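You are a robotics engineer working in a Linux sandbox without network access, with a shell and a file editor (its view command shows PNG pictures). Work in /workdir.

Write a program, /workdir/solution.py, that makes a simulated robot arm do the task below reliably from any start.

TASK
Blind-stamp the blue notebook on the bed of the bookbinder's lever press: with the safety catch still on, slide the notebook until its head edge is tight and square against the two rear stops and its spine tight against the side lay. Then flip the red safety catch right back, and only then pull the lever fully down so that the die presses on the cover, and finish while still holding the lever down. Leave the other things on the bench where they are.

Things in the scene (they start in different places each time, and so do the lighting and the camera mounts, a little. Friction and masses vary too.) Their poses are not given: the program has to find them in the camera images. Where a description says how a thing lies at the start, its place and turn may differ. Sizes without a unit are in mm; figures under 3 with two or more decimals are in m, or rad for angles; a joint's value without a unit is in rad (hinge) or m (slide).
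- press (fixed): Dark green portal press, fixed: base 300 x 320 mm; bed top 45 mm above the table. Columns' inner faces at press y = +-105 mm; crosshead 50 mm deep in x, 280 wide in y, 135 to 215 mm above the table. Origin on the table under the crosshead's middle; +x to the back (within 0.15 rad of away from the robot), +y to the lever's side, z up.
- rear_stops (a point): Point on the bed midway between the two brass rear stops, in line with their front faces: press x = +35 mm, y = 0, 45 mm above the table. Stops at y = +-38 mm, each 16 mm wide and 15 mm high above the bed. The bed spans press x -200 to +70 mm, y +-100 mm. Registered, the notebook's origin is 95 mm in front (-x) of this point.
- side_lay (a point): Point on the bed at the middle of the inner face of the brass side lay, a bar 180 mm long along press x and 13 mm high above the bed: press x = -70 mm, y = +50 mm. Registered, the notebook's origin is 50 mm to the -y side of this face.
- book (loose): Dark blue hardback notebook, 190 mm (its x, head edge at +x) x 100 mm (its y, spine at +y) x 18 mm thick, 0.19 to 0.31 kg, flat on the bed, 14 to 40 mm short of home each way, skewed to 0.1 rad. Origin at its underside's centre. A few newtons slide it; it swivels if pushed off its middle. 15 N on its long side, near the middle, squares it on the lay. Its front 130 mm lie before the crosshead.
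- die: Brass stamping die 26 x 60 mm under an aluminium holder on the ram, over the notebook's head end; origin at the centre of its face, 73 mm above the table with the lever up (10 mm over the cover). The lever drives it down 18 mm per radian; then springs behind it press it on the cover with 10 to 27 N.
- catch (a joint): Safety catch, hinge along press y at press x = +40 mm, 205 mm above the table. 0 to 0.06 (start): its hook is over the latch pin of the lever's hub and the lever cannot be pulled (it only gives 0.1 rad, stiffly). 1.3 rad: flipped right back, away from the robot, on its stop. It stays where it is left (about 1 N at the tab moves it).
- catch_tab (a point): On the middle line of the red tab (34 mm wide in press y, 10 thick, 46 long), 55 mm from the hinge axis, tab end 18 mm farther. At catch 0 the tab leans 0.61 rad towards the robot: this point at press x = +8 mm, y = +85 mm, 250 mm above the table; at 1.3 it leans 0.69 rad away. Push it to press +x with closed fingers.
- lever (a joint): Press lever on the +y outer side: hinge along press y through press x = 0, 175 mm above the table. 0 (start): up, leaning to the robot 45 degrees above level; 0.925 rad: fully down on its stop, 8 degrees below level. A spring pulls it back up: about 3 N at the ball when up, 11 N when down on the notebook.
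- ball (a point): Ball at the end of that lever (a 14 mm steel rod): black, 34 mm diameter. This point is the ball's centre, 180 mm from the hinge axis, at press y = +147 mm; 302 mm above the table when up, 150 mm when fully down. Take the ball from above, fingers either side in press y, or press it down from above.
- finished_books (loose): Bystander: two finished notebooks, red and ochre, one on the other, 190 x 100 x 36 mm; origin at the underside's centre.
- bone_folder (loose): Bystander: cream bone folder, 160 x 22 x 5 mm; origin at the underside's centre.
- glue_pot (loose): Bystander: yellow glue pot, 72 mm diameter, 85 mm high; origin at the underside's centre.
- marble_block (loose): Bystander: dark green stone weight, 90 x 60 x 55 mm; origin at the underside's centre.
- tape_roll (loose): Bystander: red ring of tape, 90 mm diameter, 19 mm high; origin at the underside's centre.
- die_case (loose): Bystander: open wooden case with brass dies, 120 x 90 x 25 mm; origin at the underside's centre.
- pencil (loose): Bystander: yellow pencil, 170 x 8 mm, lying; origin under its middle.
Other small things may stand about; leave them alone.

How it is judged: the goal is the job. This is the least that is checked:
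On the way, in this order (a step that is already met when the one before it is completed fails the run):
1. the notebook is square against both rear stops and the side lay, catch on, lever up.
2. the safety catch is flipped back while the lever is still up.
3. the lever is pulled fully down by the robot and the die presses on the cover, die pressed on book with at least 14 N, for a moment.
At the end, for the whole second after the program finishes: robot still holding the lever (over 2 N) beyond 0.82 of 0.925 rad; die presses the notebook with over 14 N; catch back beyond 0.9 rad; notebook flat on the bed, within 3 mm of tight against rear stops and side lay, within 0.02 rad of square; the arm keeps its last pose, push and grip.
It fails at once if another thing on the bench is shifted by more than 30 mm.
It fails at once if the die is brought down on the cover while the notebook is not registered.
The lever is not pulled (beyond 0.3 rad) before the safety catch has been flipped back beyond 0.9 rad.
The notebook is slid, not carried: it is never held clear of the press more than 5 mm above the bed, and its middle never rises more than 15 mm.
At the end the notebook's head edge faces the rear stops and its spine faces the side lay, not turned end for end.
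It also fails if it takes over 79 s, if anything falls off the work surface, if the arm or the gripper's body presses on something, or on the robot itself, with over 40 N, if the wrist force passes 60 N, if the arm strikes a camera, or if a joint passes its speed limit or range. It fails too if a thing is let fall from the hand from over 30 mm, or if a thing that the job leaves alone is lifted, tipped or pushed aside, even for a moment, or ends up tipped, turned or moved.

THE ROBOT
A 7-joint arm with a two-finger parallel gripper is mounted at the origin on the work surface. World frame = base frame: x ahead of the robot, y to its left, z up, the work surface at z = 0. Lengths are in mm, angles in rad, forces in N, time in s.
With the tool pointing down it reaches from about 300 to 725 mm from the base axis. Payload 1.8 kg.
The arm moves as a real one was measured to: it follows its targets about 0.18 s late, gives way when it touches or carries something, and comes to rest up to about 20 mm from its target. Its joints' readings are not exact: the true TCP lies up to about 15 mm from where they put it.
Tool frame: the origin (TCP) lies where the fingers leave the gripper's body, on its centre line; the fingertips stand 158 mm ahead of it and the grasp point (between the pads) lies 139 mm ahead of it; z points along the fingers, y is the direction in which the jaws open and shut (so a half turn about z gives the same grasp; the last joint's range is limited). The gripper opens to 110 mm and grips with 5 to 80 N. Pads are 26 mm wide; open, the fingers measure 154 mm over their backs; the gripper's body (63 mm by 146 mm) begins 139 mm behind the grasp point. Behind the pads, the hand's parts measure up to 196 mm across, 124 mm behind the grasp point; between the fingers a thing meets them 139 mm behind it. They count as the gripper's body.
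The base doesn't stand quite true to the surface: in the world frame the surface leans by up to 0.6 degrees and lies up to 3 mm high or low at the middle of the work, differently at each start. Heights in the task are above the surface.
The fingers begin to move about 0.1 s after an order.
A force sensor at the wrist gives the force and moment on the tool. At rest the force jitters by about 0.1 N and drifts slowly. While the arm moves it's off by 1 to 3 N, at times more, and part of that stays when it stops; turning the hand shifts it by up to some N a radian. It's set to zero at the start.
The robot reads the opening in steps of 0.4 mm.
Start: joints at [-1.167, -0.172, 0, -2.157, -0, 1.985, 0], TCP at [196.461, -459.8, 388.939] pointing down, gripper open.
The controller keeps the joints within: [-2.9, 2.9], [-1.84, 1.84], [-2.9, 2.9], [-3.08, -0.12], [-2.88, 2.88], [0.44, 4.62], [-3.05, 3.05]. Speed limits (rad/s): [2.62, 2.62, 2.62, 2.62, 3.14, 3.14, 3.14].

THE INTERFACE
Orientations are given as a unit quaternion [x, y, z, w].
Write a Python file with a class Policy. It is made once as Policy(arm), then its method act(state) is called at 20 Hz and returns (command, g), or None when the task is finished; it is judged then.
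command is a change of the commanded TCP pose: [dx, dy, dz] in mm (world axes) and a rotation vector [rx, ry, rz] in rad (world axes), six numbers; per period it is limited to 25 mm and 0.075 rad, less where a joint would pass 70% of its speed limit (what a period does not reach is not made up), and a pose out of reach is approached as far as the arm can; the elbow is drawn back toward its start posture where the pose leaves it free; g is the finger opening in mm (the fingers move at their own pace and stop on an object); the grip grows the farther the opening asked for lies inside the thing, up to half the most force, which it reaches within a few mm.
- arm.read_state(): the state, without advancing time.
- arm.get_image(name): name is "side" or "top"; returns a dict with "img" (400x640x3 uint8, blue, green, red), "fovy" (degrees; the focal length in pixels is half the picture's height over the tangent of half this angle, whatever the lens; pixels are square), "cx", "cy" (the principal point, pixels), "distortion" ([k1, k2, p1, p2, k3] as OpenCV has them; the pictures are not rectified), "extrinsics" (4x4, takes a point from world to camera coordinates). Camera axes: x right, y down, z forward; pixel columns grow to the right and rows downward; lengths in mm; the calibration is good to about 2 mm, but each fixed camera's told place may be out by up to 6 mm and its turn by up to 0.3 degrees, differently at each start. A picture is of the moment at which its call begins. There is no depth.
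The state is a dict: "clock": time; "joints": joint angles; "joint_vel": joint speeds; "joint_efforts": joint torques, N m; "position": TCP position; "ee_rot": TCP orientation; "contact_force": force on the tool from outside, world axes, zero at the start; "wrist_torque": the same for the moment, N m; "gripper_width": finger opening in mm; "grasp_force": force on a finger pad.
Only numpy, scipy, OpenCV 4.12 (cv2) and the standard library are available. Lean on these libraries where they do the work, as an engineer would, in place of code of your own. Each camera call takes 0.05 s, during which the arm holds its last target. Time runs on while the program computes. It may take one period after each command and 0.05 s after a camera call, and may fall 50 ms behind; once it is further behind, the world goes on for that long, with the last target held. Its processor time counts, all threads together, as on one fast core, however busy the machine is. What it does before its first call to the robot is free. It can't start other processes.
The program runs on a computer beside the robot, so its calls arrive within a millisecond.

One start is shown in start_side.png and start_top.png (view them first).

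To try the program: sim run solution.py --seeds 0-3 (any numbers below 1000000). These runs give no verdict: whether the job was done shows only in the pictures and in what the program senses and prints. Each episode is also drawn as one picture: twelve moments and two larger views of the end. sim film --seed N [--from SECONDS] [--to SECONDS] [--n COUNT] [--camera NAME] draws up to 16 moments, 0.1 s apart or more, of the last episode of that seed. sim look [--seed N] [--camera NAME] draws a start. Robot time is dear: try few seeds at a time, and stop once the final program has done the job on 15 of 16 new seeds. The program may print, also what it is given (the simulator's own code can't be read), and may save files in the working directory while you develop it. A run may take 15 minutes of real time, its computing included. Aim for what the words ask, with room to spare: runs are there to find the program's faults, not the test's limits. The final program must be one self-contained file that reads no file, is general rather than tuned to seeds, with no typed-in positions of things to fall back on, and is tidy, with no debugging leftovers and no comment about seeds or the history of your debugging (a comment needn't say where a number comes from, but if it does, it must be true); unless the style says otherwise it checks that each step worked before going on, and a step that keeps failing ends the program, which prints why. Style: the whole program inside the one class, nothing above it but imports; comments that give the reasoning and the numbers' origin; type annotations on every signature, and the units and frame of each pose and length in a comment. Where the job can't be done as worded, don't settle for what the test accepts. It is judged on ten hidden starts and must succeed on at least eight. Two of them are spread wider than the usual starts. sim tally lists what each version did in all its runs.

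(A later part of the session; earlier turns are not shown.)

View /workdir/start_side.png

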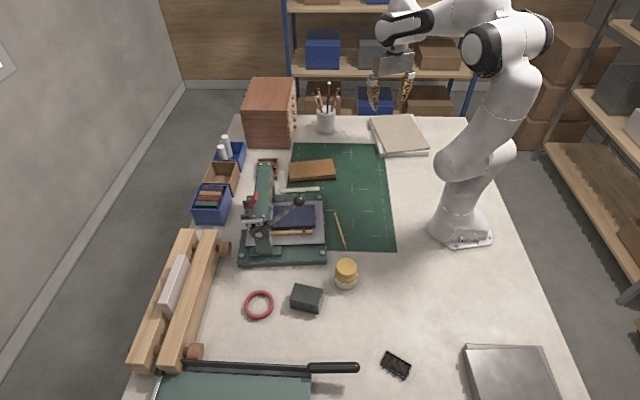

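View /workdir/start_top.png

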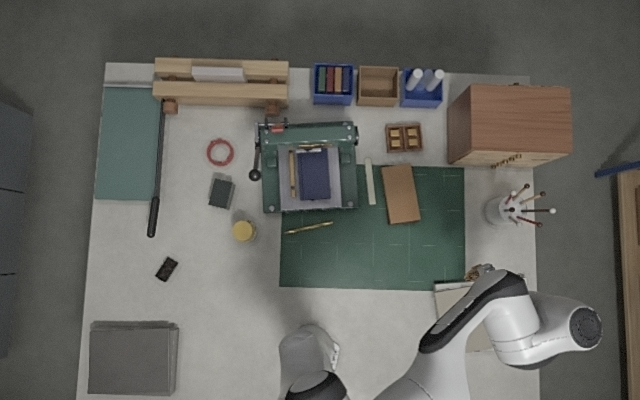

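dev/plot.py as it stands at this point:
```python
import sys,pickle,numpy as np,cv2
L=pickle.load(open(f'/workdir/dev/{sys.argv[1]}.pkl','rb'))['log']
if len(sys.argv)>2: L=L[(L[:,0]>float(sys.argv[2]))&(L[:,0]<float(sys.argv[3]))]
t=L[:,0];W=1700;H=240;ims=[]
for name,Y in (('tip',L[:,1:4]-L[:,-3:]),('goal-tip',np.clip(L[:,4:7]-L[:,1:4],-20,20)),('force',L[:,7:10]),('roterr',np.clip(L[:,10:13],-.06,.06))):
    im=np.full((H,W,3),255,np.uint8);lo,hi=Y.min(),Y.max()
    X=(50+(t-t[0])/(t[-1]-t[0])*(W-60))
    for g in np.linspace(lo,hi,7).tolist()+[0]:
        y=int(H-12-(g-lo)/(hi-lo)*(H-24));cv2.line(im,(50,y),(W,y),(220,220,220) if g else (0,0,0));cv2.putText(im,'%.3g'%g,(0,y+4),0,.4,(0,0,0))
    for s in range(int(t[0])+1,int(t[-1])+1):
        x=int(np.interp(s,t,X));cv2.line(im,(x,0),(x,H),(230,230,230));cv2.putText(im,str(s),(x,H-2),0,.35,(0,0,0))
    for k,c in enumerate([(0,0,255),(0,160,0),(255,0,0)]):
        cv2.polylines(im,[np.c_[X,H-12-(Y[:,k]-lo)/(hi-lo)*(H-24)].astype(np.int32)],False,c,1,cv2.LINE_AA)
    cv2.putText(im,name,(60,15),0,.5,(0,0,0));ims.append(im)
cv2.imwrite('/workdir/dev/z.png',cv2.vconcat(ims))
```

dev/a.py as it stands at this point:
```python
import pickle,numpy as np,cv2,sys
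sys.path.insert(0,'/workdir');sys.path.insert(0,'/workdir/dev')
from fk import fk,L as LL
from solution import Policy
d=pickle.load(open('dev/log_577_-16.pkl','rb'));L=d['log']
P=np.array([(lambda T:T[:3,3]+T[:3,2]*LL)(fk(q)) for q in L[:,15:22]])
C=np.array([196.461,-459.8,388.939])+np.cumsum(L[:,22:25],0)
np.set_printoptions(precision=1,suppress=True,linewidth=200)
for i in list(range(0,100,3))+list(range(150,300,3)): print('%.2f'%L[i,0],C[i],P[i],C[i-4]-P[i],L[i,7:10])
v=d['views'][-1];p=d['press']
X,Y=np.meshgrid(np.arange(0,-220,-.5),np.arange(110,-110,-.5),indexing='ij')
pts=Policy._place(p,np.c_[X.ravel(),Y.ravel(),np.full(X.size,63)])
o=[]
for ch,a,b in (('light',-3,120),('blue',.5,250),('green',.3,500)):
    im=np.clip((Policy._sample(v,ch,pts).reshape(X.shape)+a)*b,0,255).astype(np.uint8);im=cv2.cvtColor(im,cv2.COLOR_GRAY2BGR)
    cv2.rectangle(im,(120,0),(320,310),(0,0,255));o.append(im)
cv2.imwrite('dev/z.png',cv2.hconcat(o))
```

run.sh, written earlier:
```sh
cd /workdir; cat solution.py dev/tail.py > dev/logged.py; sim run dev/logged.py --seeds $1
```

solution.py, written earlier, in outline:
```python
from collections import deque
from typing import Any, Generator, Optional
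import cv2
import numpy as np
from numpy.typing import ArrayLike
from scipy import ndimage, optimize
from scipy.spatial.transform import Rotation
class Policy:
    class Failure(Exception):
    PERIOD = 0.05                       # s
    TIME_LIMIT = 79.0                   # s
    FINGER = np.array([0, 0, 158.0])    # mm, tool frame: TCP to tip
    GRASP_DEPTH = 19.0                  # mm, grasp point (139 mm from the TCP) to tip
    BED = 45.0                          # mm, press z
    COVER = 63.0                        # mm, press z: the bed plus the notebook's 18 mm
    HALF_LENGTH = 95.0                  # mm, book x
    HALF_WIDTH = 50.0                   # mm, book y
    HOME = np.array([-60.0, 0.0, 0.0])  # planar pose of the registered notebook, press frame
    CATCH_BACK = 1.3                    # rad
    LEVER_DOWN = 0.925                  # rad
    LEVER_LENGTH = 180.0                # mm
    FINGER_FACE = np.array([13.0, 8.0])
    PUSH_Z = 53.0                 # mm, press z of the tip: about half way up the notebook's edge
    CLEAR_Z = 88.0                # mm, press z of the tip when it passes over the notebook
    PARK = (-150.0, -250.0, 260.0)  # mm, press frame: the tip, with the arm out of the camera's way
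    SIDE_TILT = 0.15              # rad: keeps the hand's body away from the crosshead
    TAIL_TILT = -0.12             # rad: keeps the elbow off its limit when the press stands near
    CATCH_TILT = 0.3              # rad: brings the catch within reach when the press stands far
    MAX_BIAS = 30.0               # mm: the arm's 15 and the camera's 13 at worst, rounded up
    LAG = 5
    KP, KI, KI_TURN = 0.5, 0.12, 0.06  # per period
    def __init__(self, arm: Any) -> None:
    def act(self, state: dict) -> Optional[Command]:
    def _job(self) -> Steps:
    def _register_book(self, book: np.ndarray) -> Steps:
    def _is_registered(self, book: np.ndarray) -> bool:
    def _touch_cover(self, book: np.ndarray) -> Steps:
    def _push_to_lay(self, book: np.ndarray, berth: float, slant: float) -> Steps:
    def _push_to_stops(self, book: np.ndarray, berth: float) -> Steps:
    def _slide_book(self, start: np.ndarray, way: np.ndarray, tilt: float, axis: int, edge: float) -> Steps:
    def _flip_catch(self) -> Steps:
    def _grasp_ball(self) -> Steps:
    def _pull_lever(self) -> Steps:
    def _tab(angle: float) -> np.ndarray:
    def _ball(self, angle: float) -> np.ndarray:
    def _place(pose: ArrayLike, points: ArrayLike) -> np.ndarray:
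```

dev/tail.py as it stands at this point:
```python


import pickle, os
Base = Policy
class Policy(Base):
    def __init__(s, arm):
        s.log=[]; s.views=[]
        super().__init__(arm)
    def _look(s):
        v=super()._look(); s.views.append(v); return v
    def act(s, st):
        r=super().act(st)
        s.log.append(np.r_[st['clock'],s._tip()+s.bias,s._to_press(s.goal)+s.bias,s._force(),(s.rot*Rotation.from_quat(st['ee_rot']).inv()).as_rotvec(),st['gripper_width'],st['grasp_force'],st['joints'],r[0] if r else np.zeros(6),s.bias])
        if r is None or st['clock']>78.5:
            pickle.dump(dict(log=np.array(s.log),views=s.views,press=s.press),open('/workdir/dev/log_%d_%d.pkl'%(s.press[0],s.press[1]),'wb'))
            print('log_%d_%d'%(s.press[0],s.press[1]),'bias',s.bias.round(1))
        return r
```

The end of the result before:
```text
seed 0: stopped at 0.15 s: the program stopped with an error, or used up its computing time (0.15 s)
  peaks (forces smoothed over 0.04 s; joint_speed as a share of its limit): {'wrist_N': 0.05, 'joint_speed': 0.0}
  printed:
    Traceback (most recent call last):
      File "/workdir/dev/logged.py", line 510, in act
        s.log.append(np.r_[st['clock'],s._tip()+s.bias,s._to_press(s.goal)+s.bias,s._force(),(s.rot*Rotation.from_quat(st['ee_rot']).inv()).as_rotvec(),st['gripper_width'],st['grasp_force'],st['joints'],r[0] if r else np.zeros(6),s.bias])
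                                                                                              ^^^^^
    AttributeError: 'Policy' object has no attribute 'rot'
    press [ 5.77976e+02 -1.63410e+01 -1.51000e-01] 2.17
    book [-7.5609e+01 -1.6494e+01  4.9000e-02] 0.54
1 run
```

```bash
cd /workdir; sed -i 's/s\.rot\*/s.goal_rot*/; s/^import pickle, os/import pickle, os\nnp.set_printoptions(suppress=True)/' dev/tail.py; bash dev/run.sh 0-0;  python3 dev/plot.py log_577_-16
```

View /workdir/dev/z.png

```text
seed 0: ran (46.28 s, 0.38 s of it while the program computed)
  peaks (forces smoothed over 0.04 s; joint_speed as a share of its limit): {'wrist_N': 17.47, 'joint_speed': 0.25}
  printed:
    press [577.976 -16.341  -0.151] 2.17
    book [-75.609 -16.494   0.049] 0.54
    cal 2 [0.  0.  6.1] [-2.6 -0.1  7.1] 5.7
    cal 1 [ 0.  -4.8  6.1] [ -0.2 -15.4  -1.2] 11.3
    cal 0 [ 2.3 -4.8  6.1] [-14.3   0.2   8. ] 18.0
    cal 1 [ 2.3 -4.6  6.1] [ -2.9 -14.4   2.9] 23.7
    book [-59.167  -0.142   0.01 ] 0.55
    book off [ 0.833 -0.142  0.01 ]
    catch tip [ 53.73260381  85.6017248  239.44448729]
    catch 1.22
    book [-59.159  -0.15    0.01 ] 0.55
    book off [ 0.841 -0.15   0.01 ]
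    grasp 29.862000000000002 40.07508063688874 [ 2.0792122  -1.72198897 -1.94075118] [ 0.93468299 -5.63436023 -0.99007256]
    lever 0.9324143701796417 18.736354962004363 1.0875000000000012 [-4.97547248 -1.71432655 15.57044144] 29.862000000000002
    Done: holding the lever down at 0.93 rad.
    log_577_-16 bias [ 2.3 -4.6  6.1]
seed 0 drawn, picture: /workdir/pics/film_15_0.png
1 run
```

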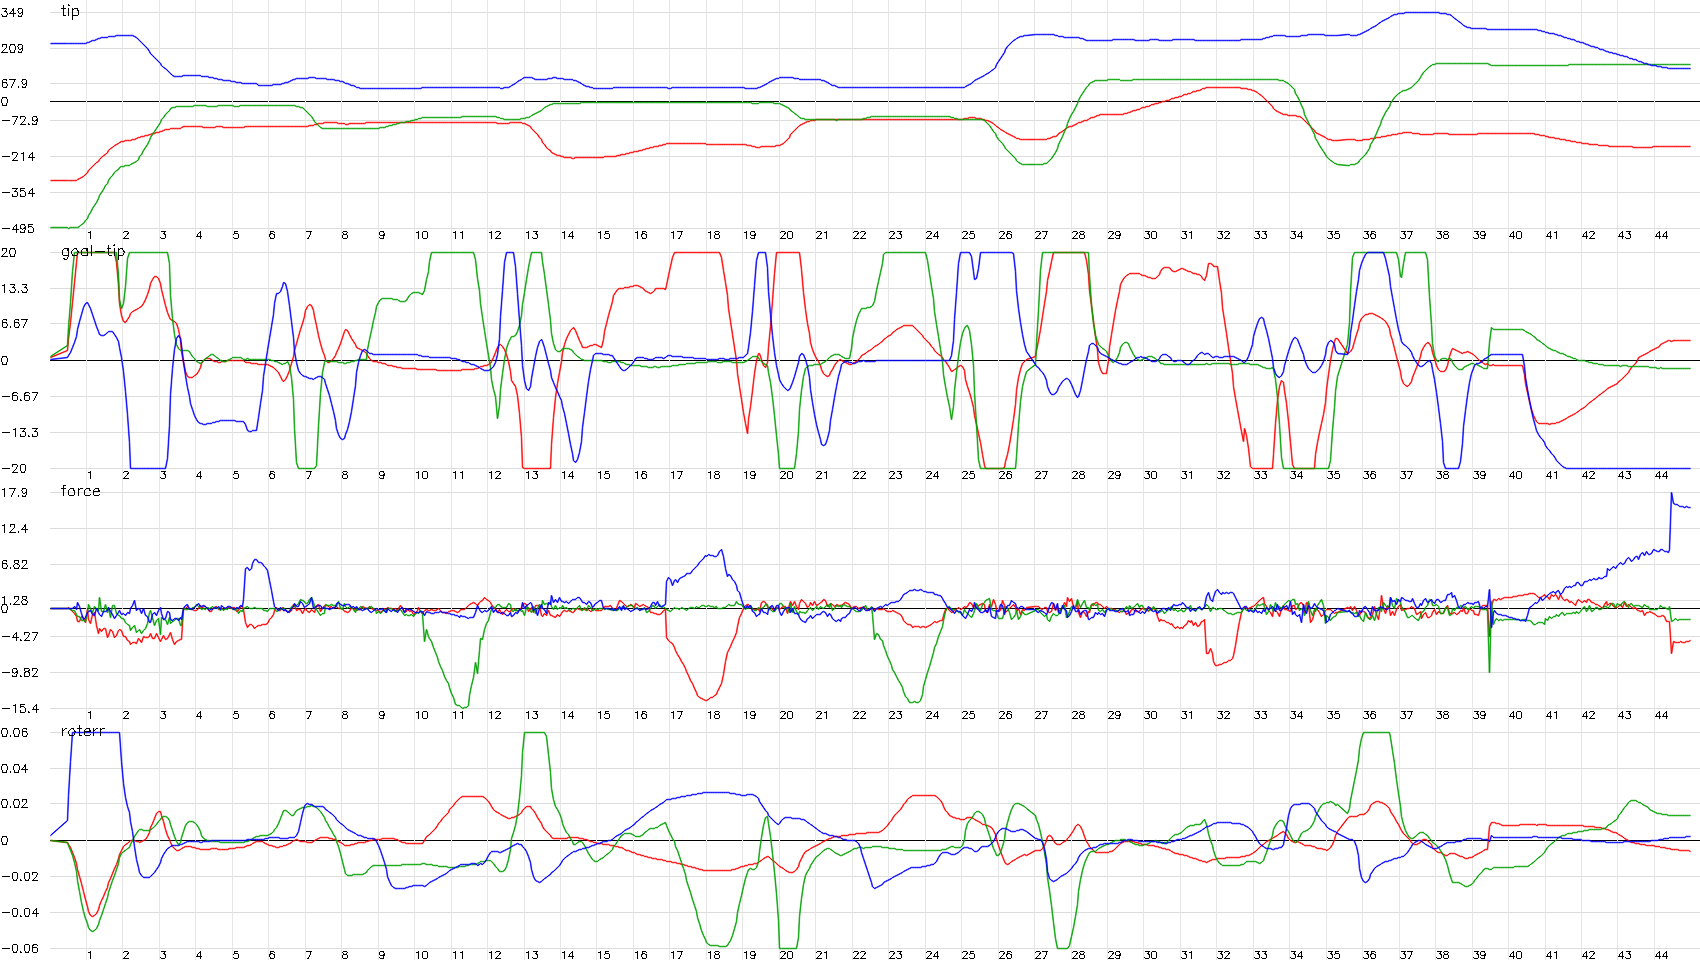

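View /workdir/pics/film_15_0.png

```bash
cd /workdir; cat >> dev/tail.py <<'E'
    def _pull_lever(s):
        s.shots=[s.arm.get_image('side')['img']]
        yield from super()._pull_lever()
        s.shots.append(s.arm.get_image('side')['img'])
        cv2.imwrite('/workdir/dev/end_%d_%d.png'%(s.press[0],s.press[1]),cv2.hconcat([i[90:290,190:390] for i in s.shots]))
E
bash dev/run.sh 1-4
```

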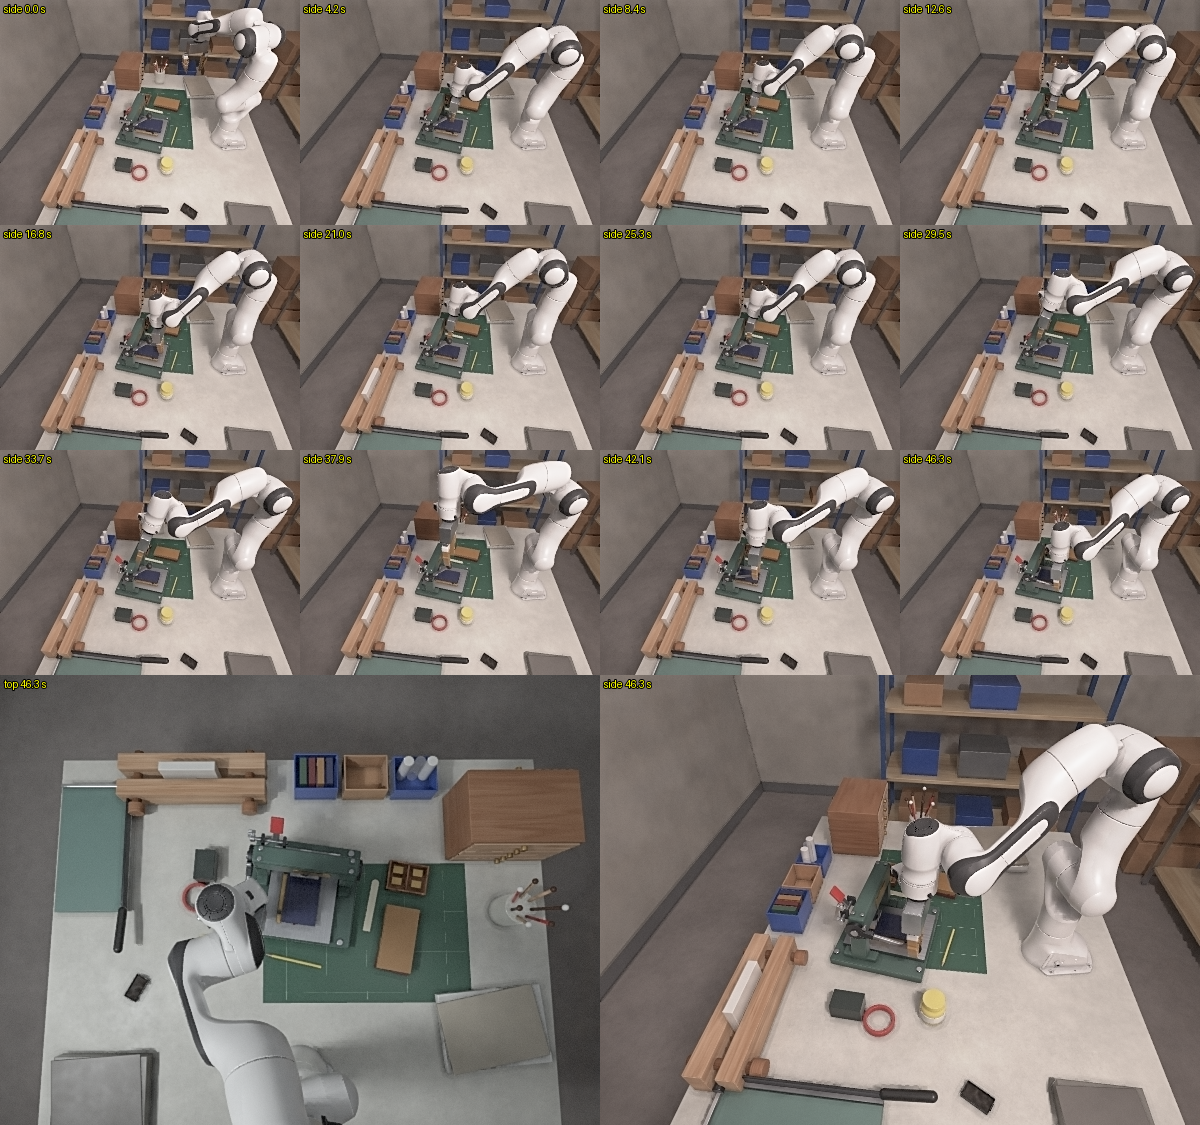

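```text
seed 1: ran (48.0 s, 0.35 s of it while the program computed)
  peaks (forces smoothed over 0.04 s; joint_speed as a share of its limit): {'wrist_N': 17.17, 'joint_speed': 0.24}
  printed:
    press [625.074  44.607   0.127] 2.07
    book [-84.149 -29.866  -0.014] 0.51
    cal 2 [0.  0.  3.1] [-2.9  0.6  7.5] 6.5
    cal 1 [  0.  -14.    3.1] [  1.8 -14.8   0.6] 12.2
    cal 0 [  7.8 -14.    3.1] [-14.5  -1.    6.2] 19.3
    cal 1 [  7.8 -15.6   3.1] [ -2.3 -14.6  -0.3] 25.1
    book [-59.612  -2.101  -0.002] 0.53
    book off [ 0.388 -2.101 -0.002]
    catch tip [ 56.29509693  84.9285092  239.20659472]
    catch 1.1400000000000001
    book [-59.605  -2.116  -0.004] 0.53
    book off [ 0.395 -2.116 -0.004]
    grasp 29.862000000000002 39.99997808597982 [ 1.31330089 -0.98846062 -0.78218272] [ 1.02396435 -3.28270986 -0.33966987]
    lever 0.9297038744312283 17.367407584431234 1.0875000000000012 [-5.42228829 -0.66685379 15.74310796] 29.862000000000002
    Done: holding the lever down at 0.93 rad.
    log_625_44 bias [  7.8 -15.6   3.1]
seed 2: ran (47.77 s, 0.37 s of it while the program computed)
  peaks (forces smoothed over 0.04 s; joint_speed as a share of its limit): {'wrist_N': 16.78, 'joint_speed': 0.28}
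  printed:
    press [632.852   5.849  -0.131] 2.05
    book [-85.967 -34.712   0.04 ] 0.58
    cal 2 [0.  0.  2.9] [-3.6  0.   8. ] 5.9
    cal 1 [ 0.  -4.9  2.9] [  2.7 -15.2   0.1] 12.1
    cal 0 [ 1.3 -4.9  2.9] [-14.6  -1.2   6. ] 19.1
    cal 1 [ 1.3 -5.7  2.9] [ -4.3 -14.    3.6] 24.9
    book [-58.812  -1.646   0.003] 0.61
    book off [ 1.188 -1.646  0.003]
    catch tip [ 52.47985543  85.07119904 239.55475383]
    catch 1.12
    book [-59.086  -2.278   0.007] 0.61
    book off [ 0.914 -2.278  0.007]
    grasp 29.862000000000002 40.068916361778975 [ 1.69436724 -1.61463914 -2.04820381] [ 1.16604515 -5.7147482  -0.96147518]
    lever 0.9336026097258456 24.45698882048425 1.0950000000000013 [-4.64583717 -1.24799799 15.40602185] 29.862000000000002
    Done: holding the lever down at 0.93 rad.
    log_632_5 bias [ 1.3 -5.7  2.9]
seed 3: ran (48.13 s, 0.38 s of it while the program computed)
  peaks (forces smoothed over 0.04 s; joint_speed as a share of its limit): {'wrist_N': 18.6, 'joint_speed': 0.25}
  printed:
    press [567.619 -41.177   0.029] 2.21
    book [-89.234 -28.177  -0.052] 0.53
    cal 2 [0.  0.  0.5] [-2.8  0.6  7.6] 6.5
    cal 1 [0.  0.3 0.5] [  1.3 -15.4  -0.7] 12.5
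    cal 0 [5.4 0.3 0.5] [-14.6  -1.2   8.2] 19.6
    cal 1 [ 5.4 -2.2  0.5] [ -3.3 -13.7  -0.2] 25.1
    book [-61.81   -0.443  -0.006] 0.51
    book off [-1.81  -0.443 -0.006]
    catch tip [ 51.46202103  85.13040753 239.33875453]
    catch 1.24
    book [-61.813  -0.515  -0.006] 0.52
    book off [-1.813 -0.515 -0.006]
    grasp 29.862000000000002 40.00256288331002 [ 1.1765291  -0.84653452 -1.5933609 ] [ 0.79049244 -2.51881474 -0.43641832]
    lever 0.9370405707544613 19.379855250322745 1.080000000000001 [-6.17804538 -0.68132044 16.76870898] 29.862000000000002
    Done: holding the lever down at 0.94 rad.
    log_567_-41 bias [ 5.4 -2.2  0.5]
seed 4: ran (38.09 s, 0.39 s of it while the program computed)
  peaks (forces smoothed over 0.04 s; joint_speed as a share of its limit): {'wrist_N': 16.29, 'joint_speed': 0.22}
  printed:
    press [627.278   1.034  -0.139] 1.97
    book [-79.127 -29.536  -0.057] 0.51
    cal 2 [0.  0.  6.4] [-3.  -0.5  7. ] 5.8
    cal 1 [ 0.  -2.4  6.4] [  1.4 -15.4   0.9] 11.8
    cal 0 [11.1 -2.4  6.4] [-14.8  -1.6   6.6] 18.9
    cal 1 [11.1 -3.   6.4] [ -5.2 -14.1   4.1] 24.8
    book [-59.714   1.403   0.015] 0.53
    book off [0.286 1.403 0.015]
    catch tip [ 54.7804055   84.79292902 239.36683984]
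    catch 1.1400000000000001
    book [-59.738   1.413   0.02 ] 0.53
    book off [0.262 1.413 0.02 ]
    Stopped at 36.6 s: the notebook has moved off its stops.
    log_627_1 bias [11.1 -3.   6.4]
seed 1 drawn, picture: /workdir/pics/film_19_1.png
seed 2 drawn, picture: /workdir/pics/film_19_2.png
seed 3 drawn, picture: /workdir/pics/film_19_3.png
seed 4 drawn, picture: /workdir/pics/film_19_4.png
4 run
```

```bash
cd /workdir; cat > dev/a.py <<'E'
import pickle,numpy as np,cv2,sys,glob
sys.path.insert(0,'/workdir')
from solution import Policy
rows=[]
for f in sorted(glob.glob('dev/log_*.pkl')):
  d=pickle.load(open(f,'rb'));v=d['views'][-1];p=d['press'];print(f)
  X,Y=np.meshgrid(np.arange(0,-220,-.6),np.arange(110,-110,-.6),indexing='ij')
  pts=Policy._place(p,np.c_[X.ravel(),Y.ravel(),np.full(X.size,55)])
  o=[]
  for ch,a,b in (('light',-3,120),('blue',.5,250),('red',.3,500)):
    im=np.clip((Policy._sample(v,ch,pts).reshape(X.shape)+a)*b,0,255).astype(np.uint8);im=cv2.cvtColor(im,cv2.COLOR_GRAY2BGR)
    cv2.rectangle(im,(100,-1),(267,258),(0,0,255));cv2.rectangle(im,(17,-1),(350,333),(0,0,255));o.append(im)
  rows.append(cv2.vconcat(o))
cv2.imwrite('dev/z.png',cv2.hconcat(rows))
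E
python3 dev/a.py
```

View /workdir/dev/z.png

```text
dev/log_567_-41.pkl
dev/log_577_-16.pkl
dev/log_625_44.pkl
dev/log_627_1.pkl
dev/log_632_5.pkl
```

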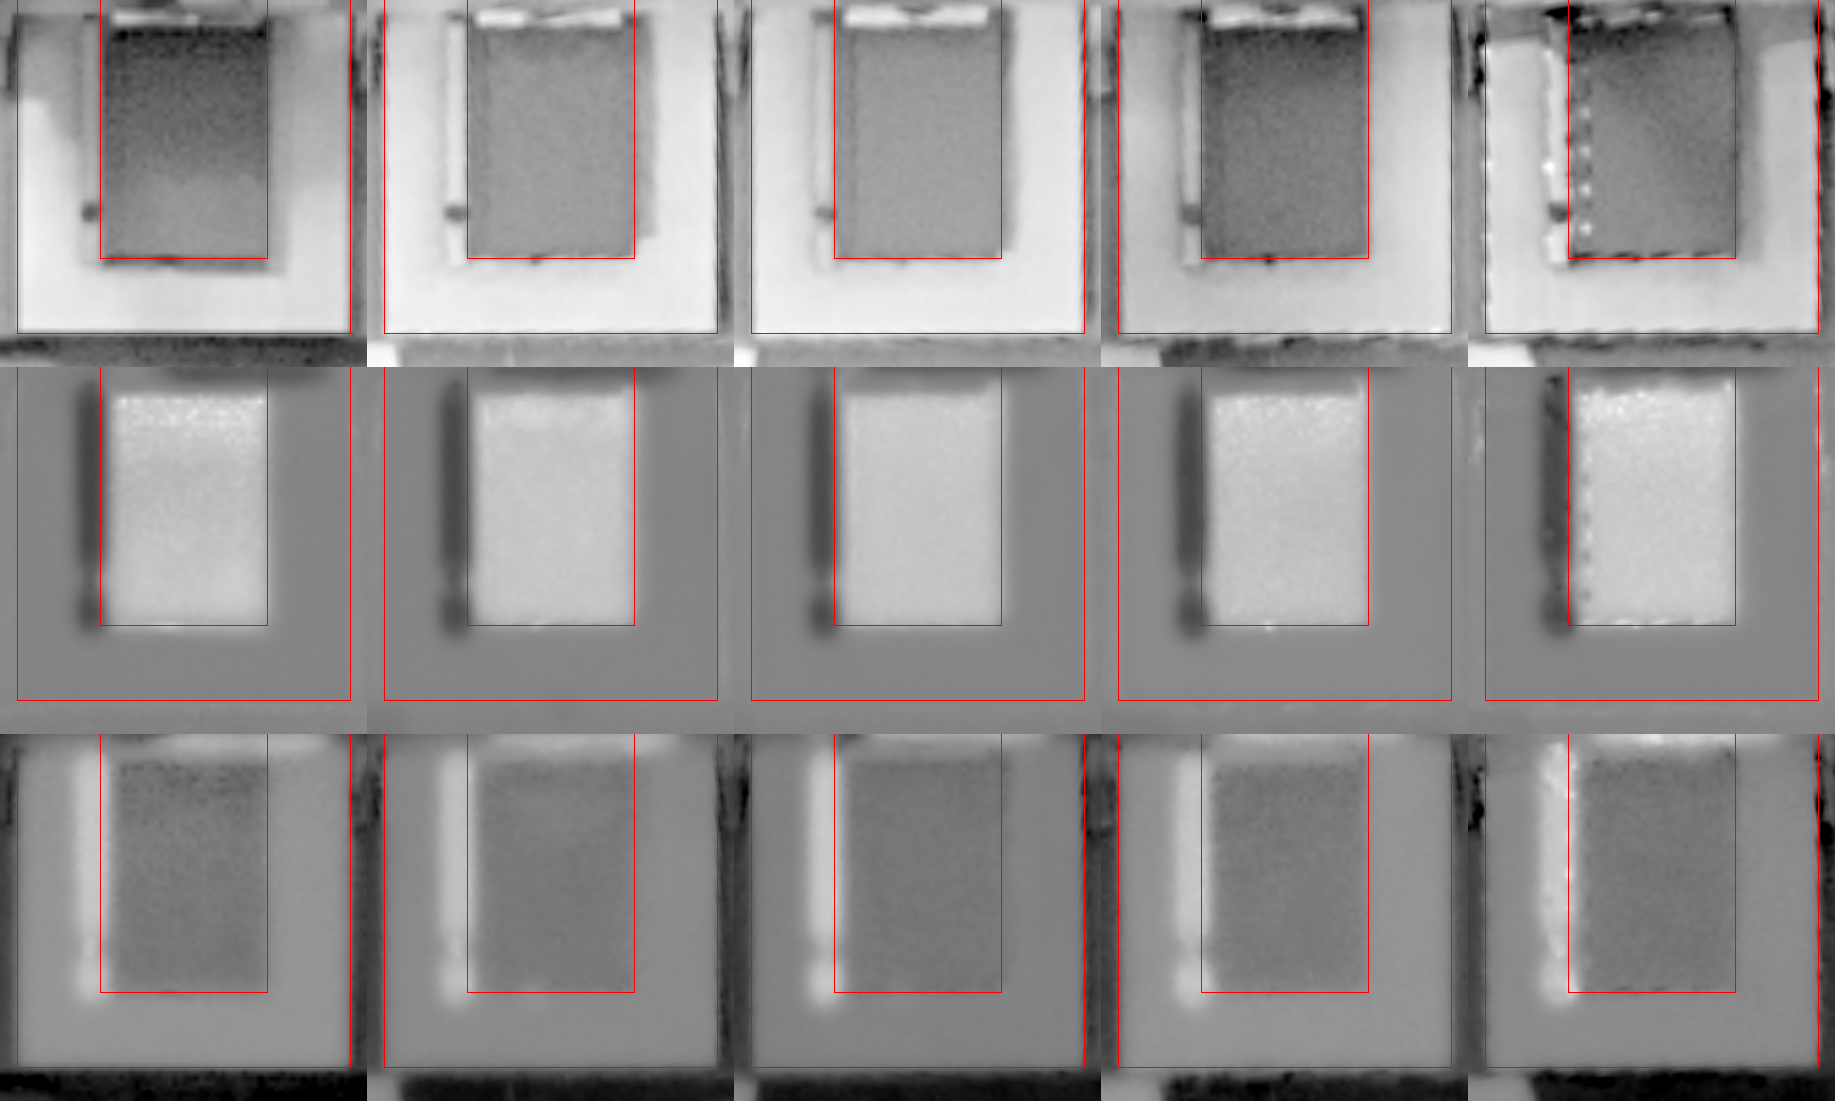

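```bash
cd /workdir; cat > dev/b.py <<'E'
import pickle,numpy as np,cv2,sys,glob
sys.path.insert(0,'/workdir')
from solution import Policy
np.set_printoptions(suppress=True,precision=3,linewidth=200)
P=Policy.__new__(Policy)
def lin(v):
    # invert the log maps
    A=np.array([[1,-1,0],[-.5,-.5,1],[1/3,1/3,1/3]]);r,g,b=np.exp(np.einsum('ij,jhw->ihw',np.linalg.inv(A),np.stack([v['red'],v['blue'],v['light']])))-8
    v['grey']=.3*r+.59*g+.11*b; v['cb']=b-(r+g)/2; v['cr']=r-g
for f in sorted(glob.glob('dev/log_*.pkl')):
  d=pickle.load(open(f,'rb'));print(f)
  for v in d['views']: lin(v)
  for name,ch,w in (('grey2','grey',2),('light2','light',2),('grey3','grey',3)):
    out=[]
    for v in d['views'][1:3]:
      m=[*P._edge(ch,[-192,100,45],[-60,100,45],[0,-w,0],1),*P._edge(ch,[-192,-100,45],[-60,-100,45],[0,w,0],1),*P._edge(ch,[-200,-92,45],[-200,92,45],[w,0,0],1.5)]
      p,s=P._fit(v,m,np.zeros(3),[d['press']]);P.press=p
      eye=P._axes().inv().apply(v['to_world'][:3,3]-[*p[:2],0])
      sz=45 if eye[1]<-50 else 63; tz=45 if eye[0]<-155 else 63
      for c,k in (('cb',4),('grey',2)):
        sg=1 if c=='cb' else -1
        m=[*P._edge(c,[-85,-50,sz],[25,-50,sz],[0,k,0],sg),*P._edge(c,[-95,-40,tz],[-95,35,tz],[k,0,0],sg)]
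        if c=='grey': m+=P._edge(c,[-85,50,63],[25,50,63],[0,-k,0],-1)
        b,s=P._fit(v,m,p,[P.HOME]);out.append(b-P.HOME)
    print(' ',name,p-d['press'],*out)
E
python3 dev/b.py
```

```text
dev/log_567_-41.pkl
  grey2 [ 1.963 -0.86  -0.006] [-0.009  0.677 -0.   ] [10.532  1.001  0.003] [-0.007  0.515 -0.   ] [21.128  0.495 -0.01 ]
  light2 [-0.493 -1.493 -0.006] [ 2.462  0.716 -0.   ] [-9.31  0.87 -0.  ] [ 2.461  1.098 -0.   ] [-6.598  1.07  -0.01 ]
  grey3 [ 0.979 -1.579 -0.006] [ 0.991  1.405 -0.   ] [-10.781   1.52   -0.   ] [ 0.993  1.209 -0.   ] [-8.07   1.172 -0.01 ]
dev/log_577_-16.pkl
  grey2 [1.139 0.77  0.007] [ 1.013  0.274 -0.009] [-0.701 -0.185  0.005] [ 0.666  0.05  -0.005] [-0.866 -0.23   0.006]
  light2 [0.864 0.689 0.008] [ 1.772  0.511 -0.009] [0.024 0.029 0.005] [ 0.93   0.311 -0.006] [-0.608 -0.02   0.004]
  grey3 [0.853 1.295 0.01 ] [ 1.291 -0.172 -0.013] [-0.456 -0.613  0.   ] [ 1.021 -0.223 -0.008] [-0.511 -0.513  0.003]
dev/log_625_44.pkl
  grey2 [-0.215  0.961  0.008] [ 1.754  0.677 -0.007] [-0.273 -0.024  0.001] [ 1.322  0.423 -0.   ] [-0.288 -0.108 -0.006]
  light2 [-0.714  0.845  0.008] [ 2.265  0.64  -0.007] [ 0.222 -0.06   0.001] [ 1.827  0.463 -0.001] [ 0.328 -0.081 -0.006]
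  grey3 [-0.488  1.558  0.013] [ 1.934  0.211 -0.012] [-0.108 -0.489 -0.004] [ 1.505  0.075 -0.005] [-0.094 -0.447 -0.011]
dev/log_627_1.pkl
  grey2 [0.546 0.042 0.006] [1.606 1.283 0.005] [-0.65  -0.084  0.003] [1.253 0.822 0.007] [-0.878  0.422  0.009]
  light2 [-0.134  0.077  0.006] [2.316 1.37  0.005] [0.071 0.014 0.004] [1.945 0.897 0.007] [-0.238  0.52   0.006]
  grey3 [-0.022  0.122  0.006] [2.185 1.248 0.005] [-0.047 -0.135  0.003] [1.826 0.823 0.007] [-0.306  0.405  0.009]
dev/log_632_5.pkl
  grey2 [1.964 0.936 0.01 ] [ 1.557 -0.431 -0.007] [-0.897 -0.063  0.023] [ 1.734 -0.288 -0.003] [-1.202  0.266  0.031]
  light2 [1.299 0.703 0.008] [ 2.186 -0.176 -0.01 ] [-0.226  0.157  0.024] [ 2.351 -0.077 -0.001] [-0.57   0.466  0.033]
  grey3 [1.735 0.867 0.008] [ 1.722 -0.388 -0.009] [-0.719 -0.067  0.025] [ 1.939 -0.304 -0.   ] [-0.985  0.236  0.033]
```

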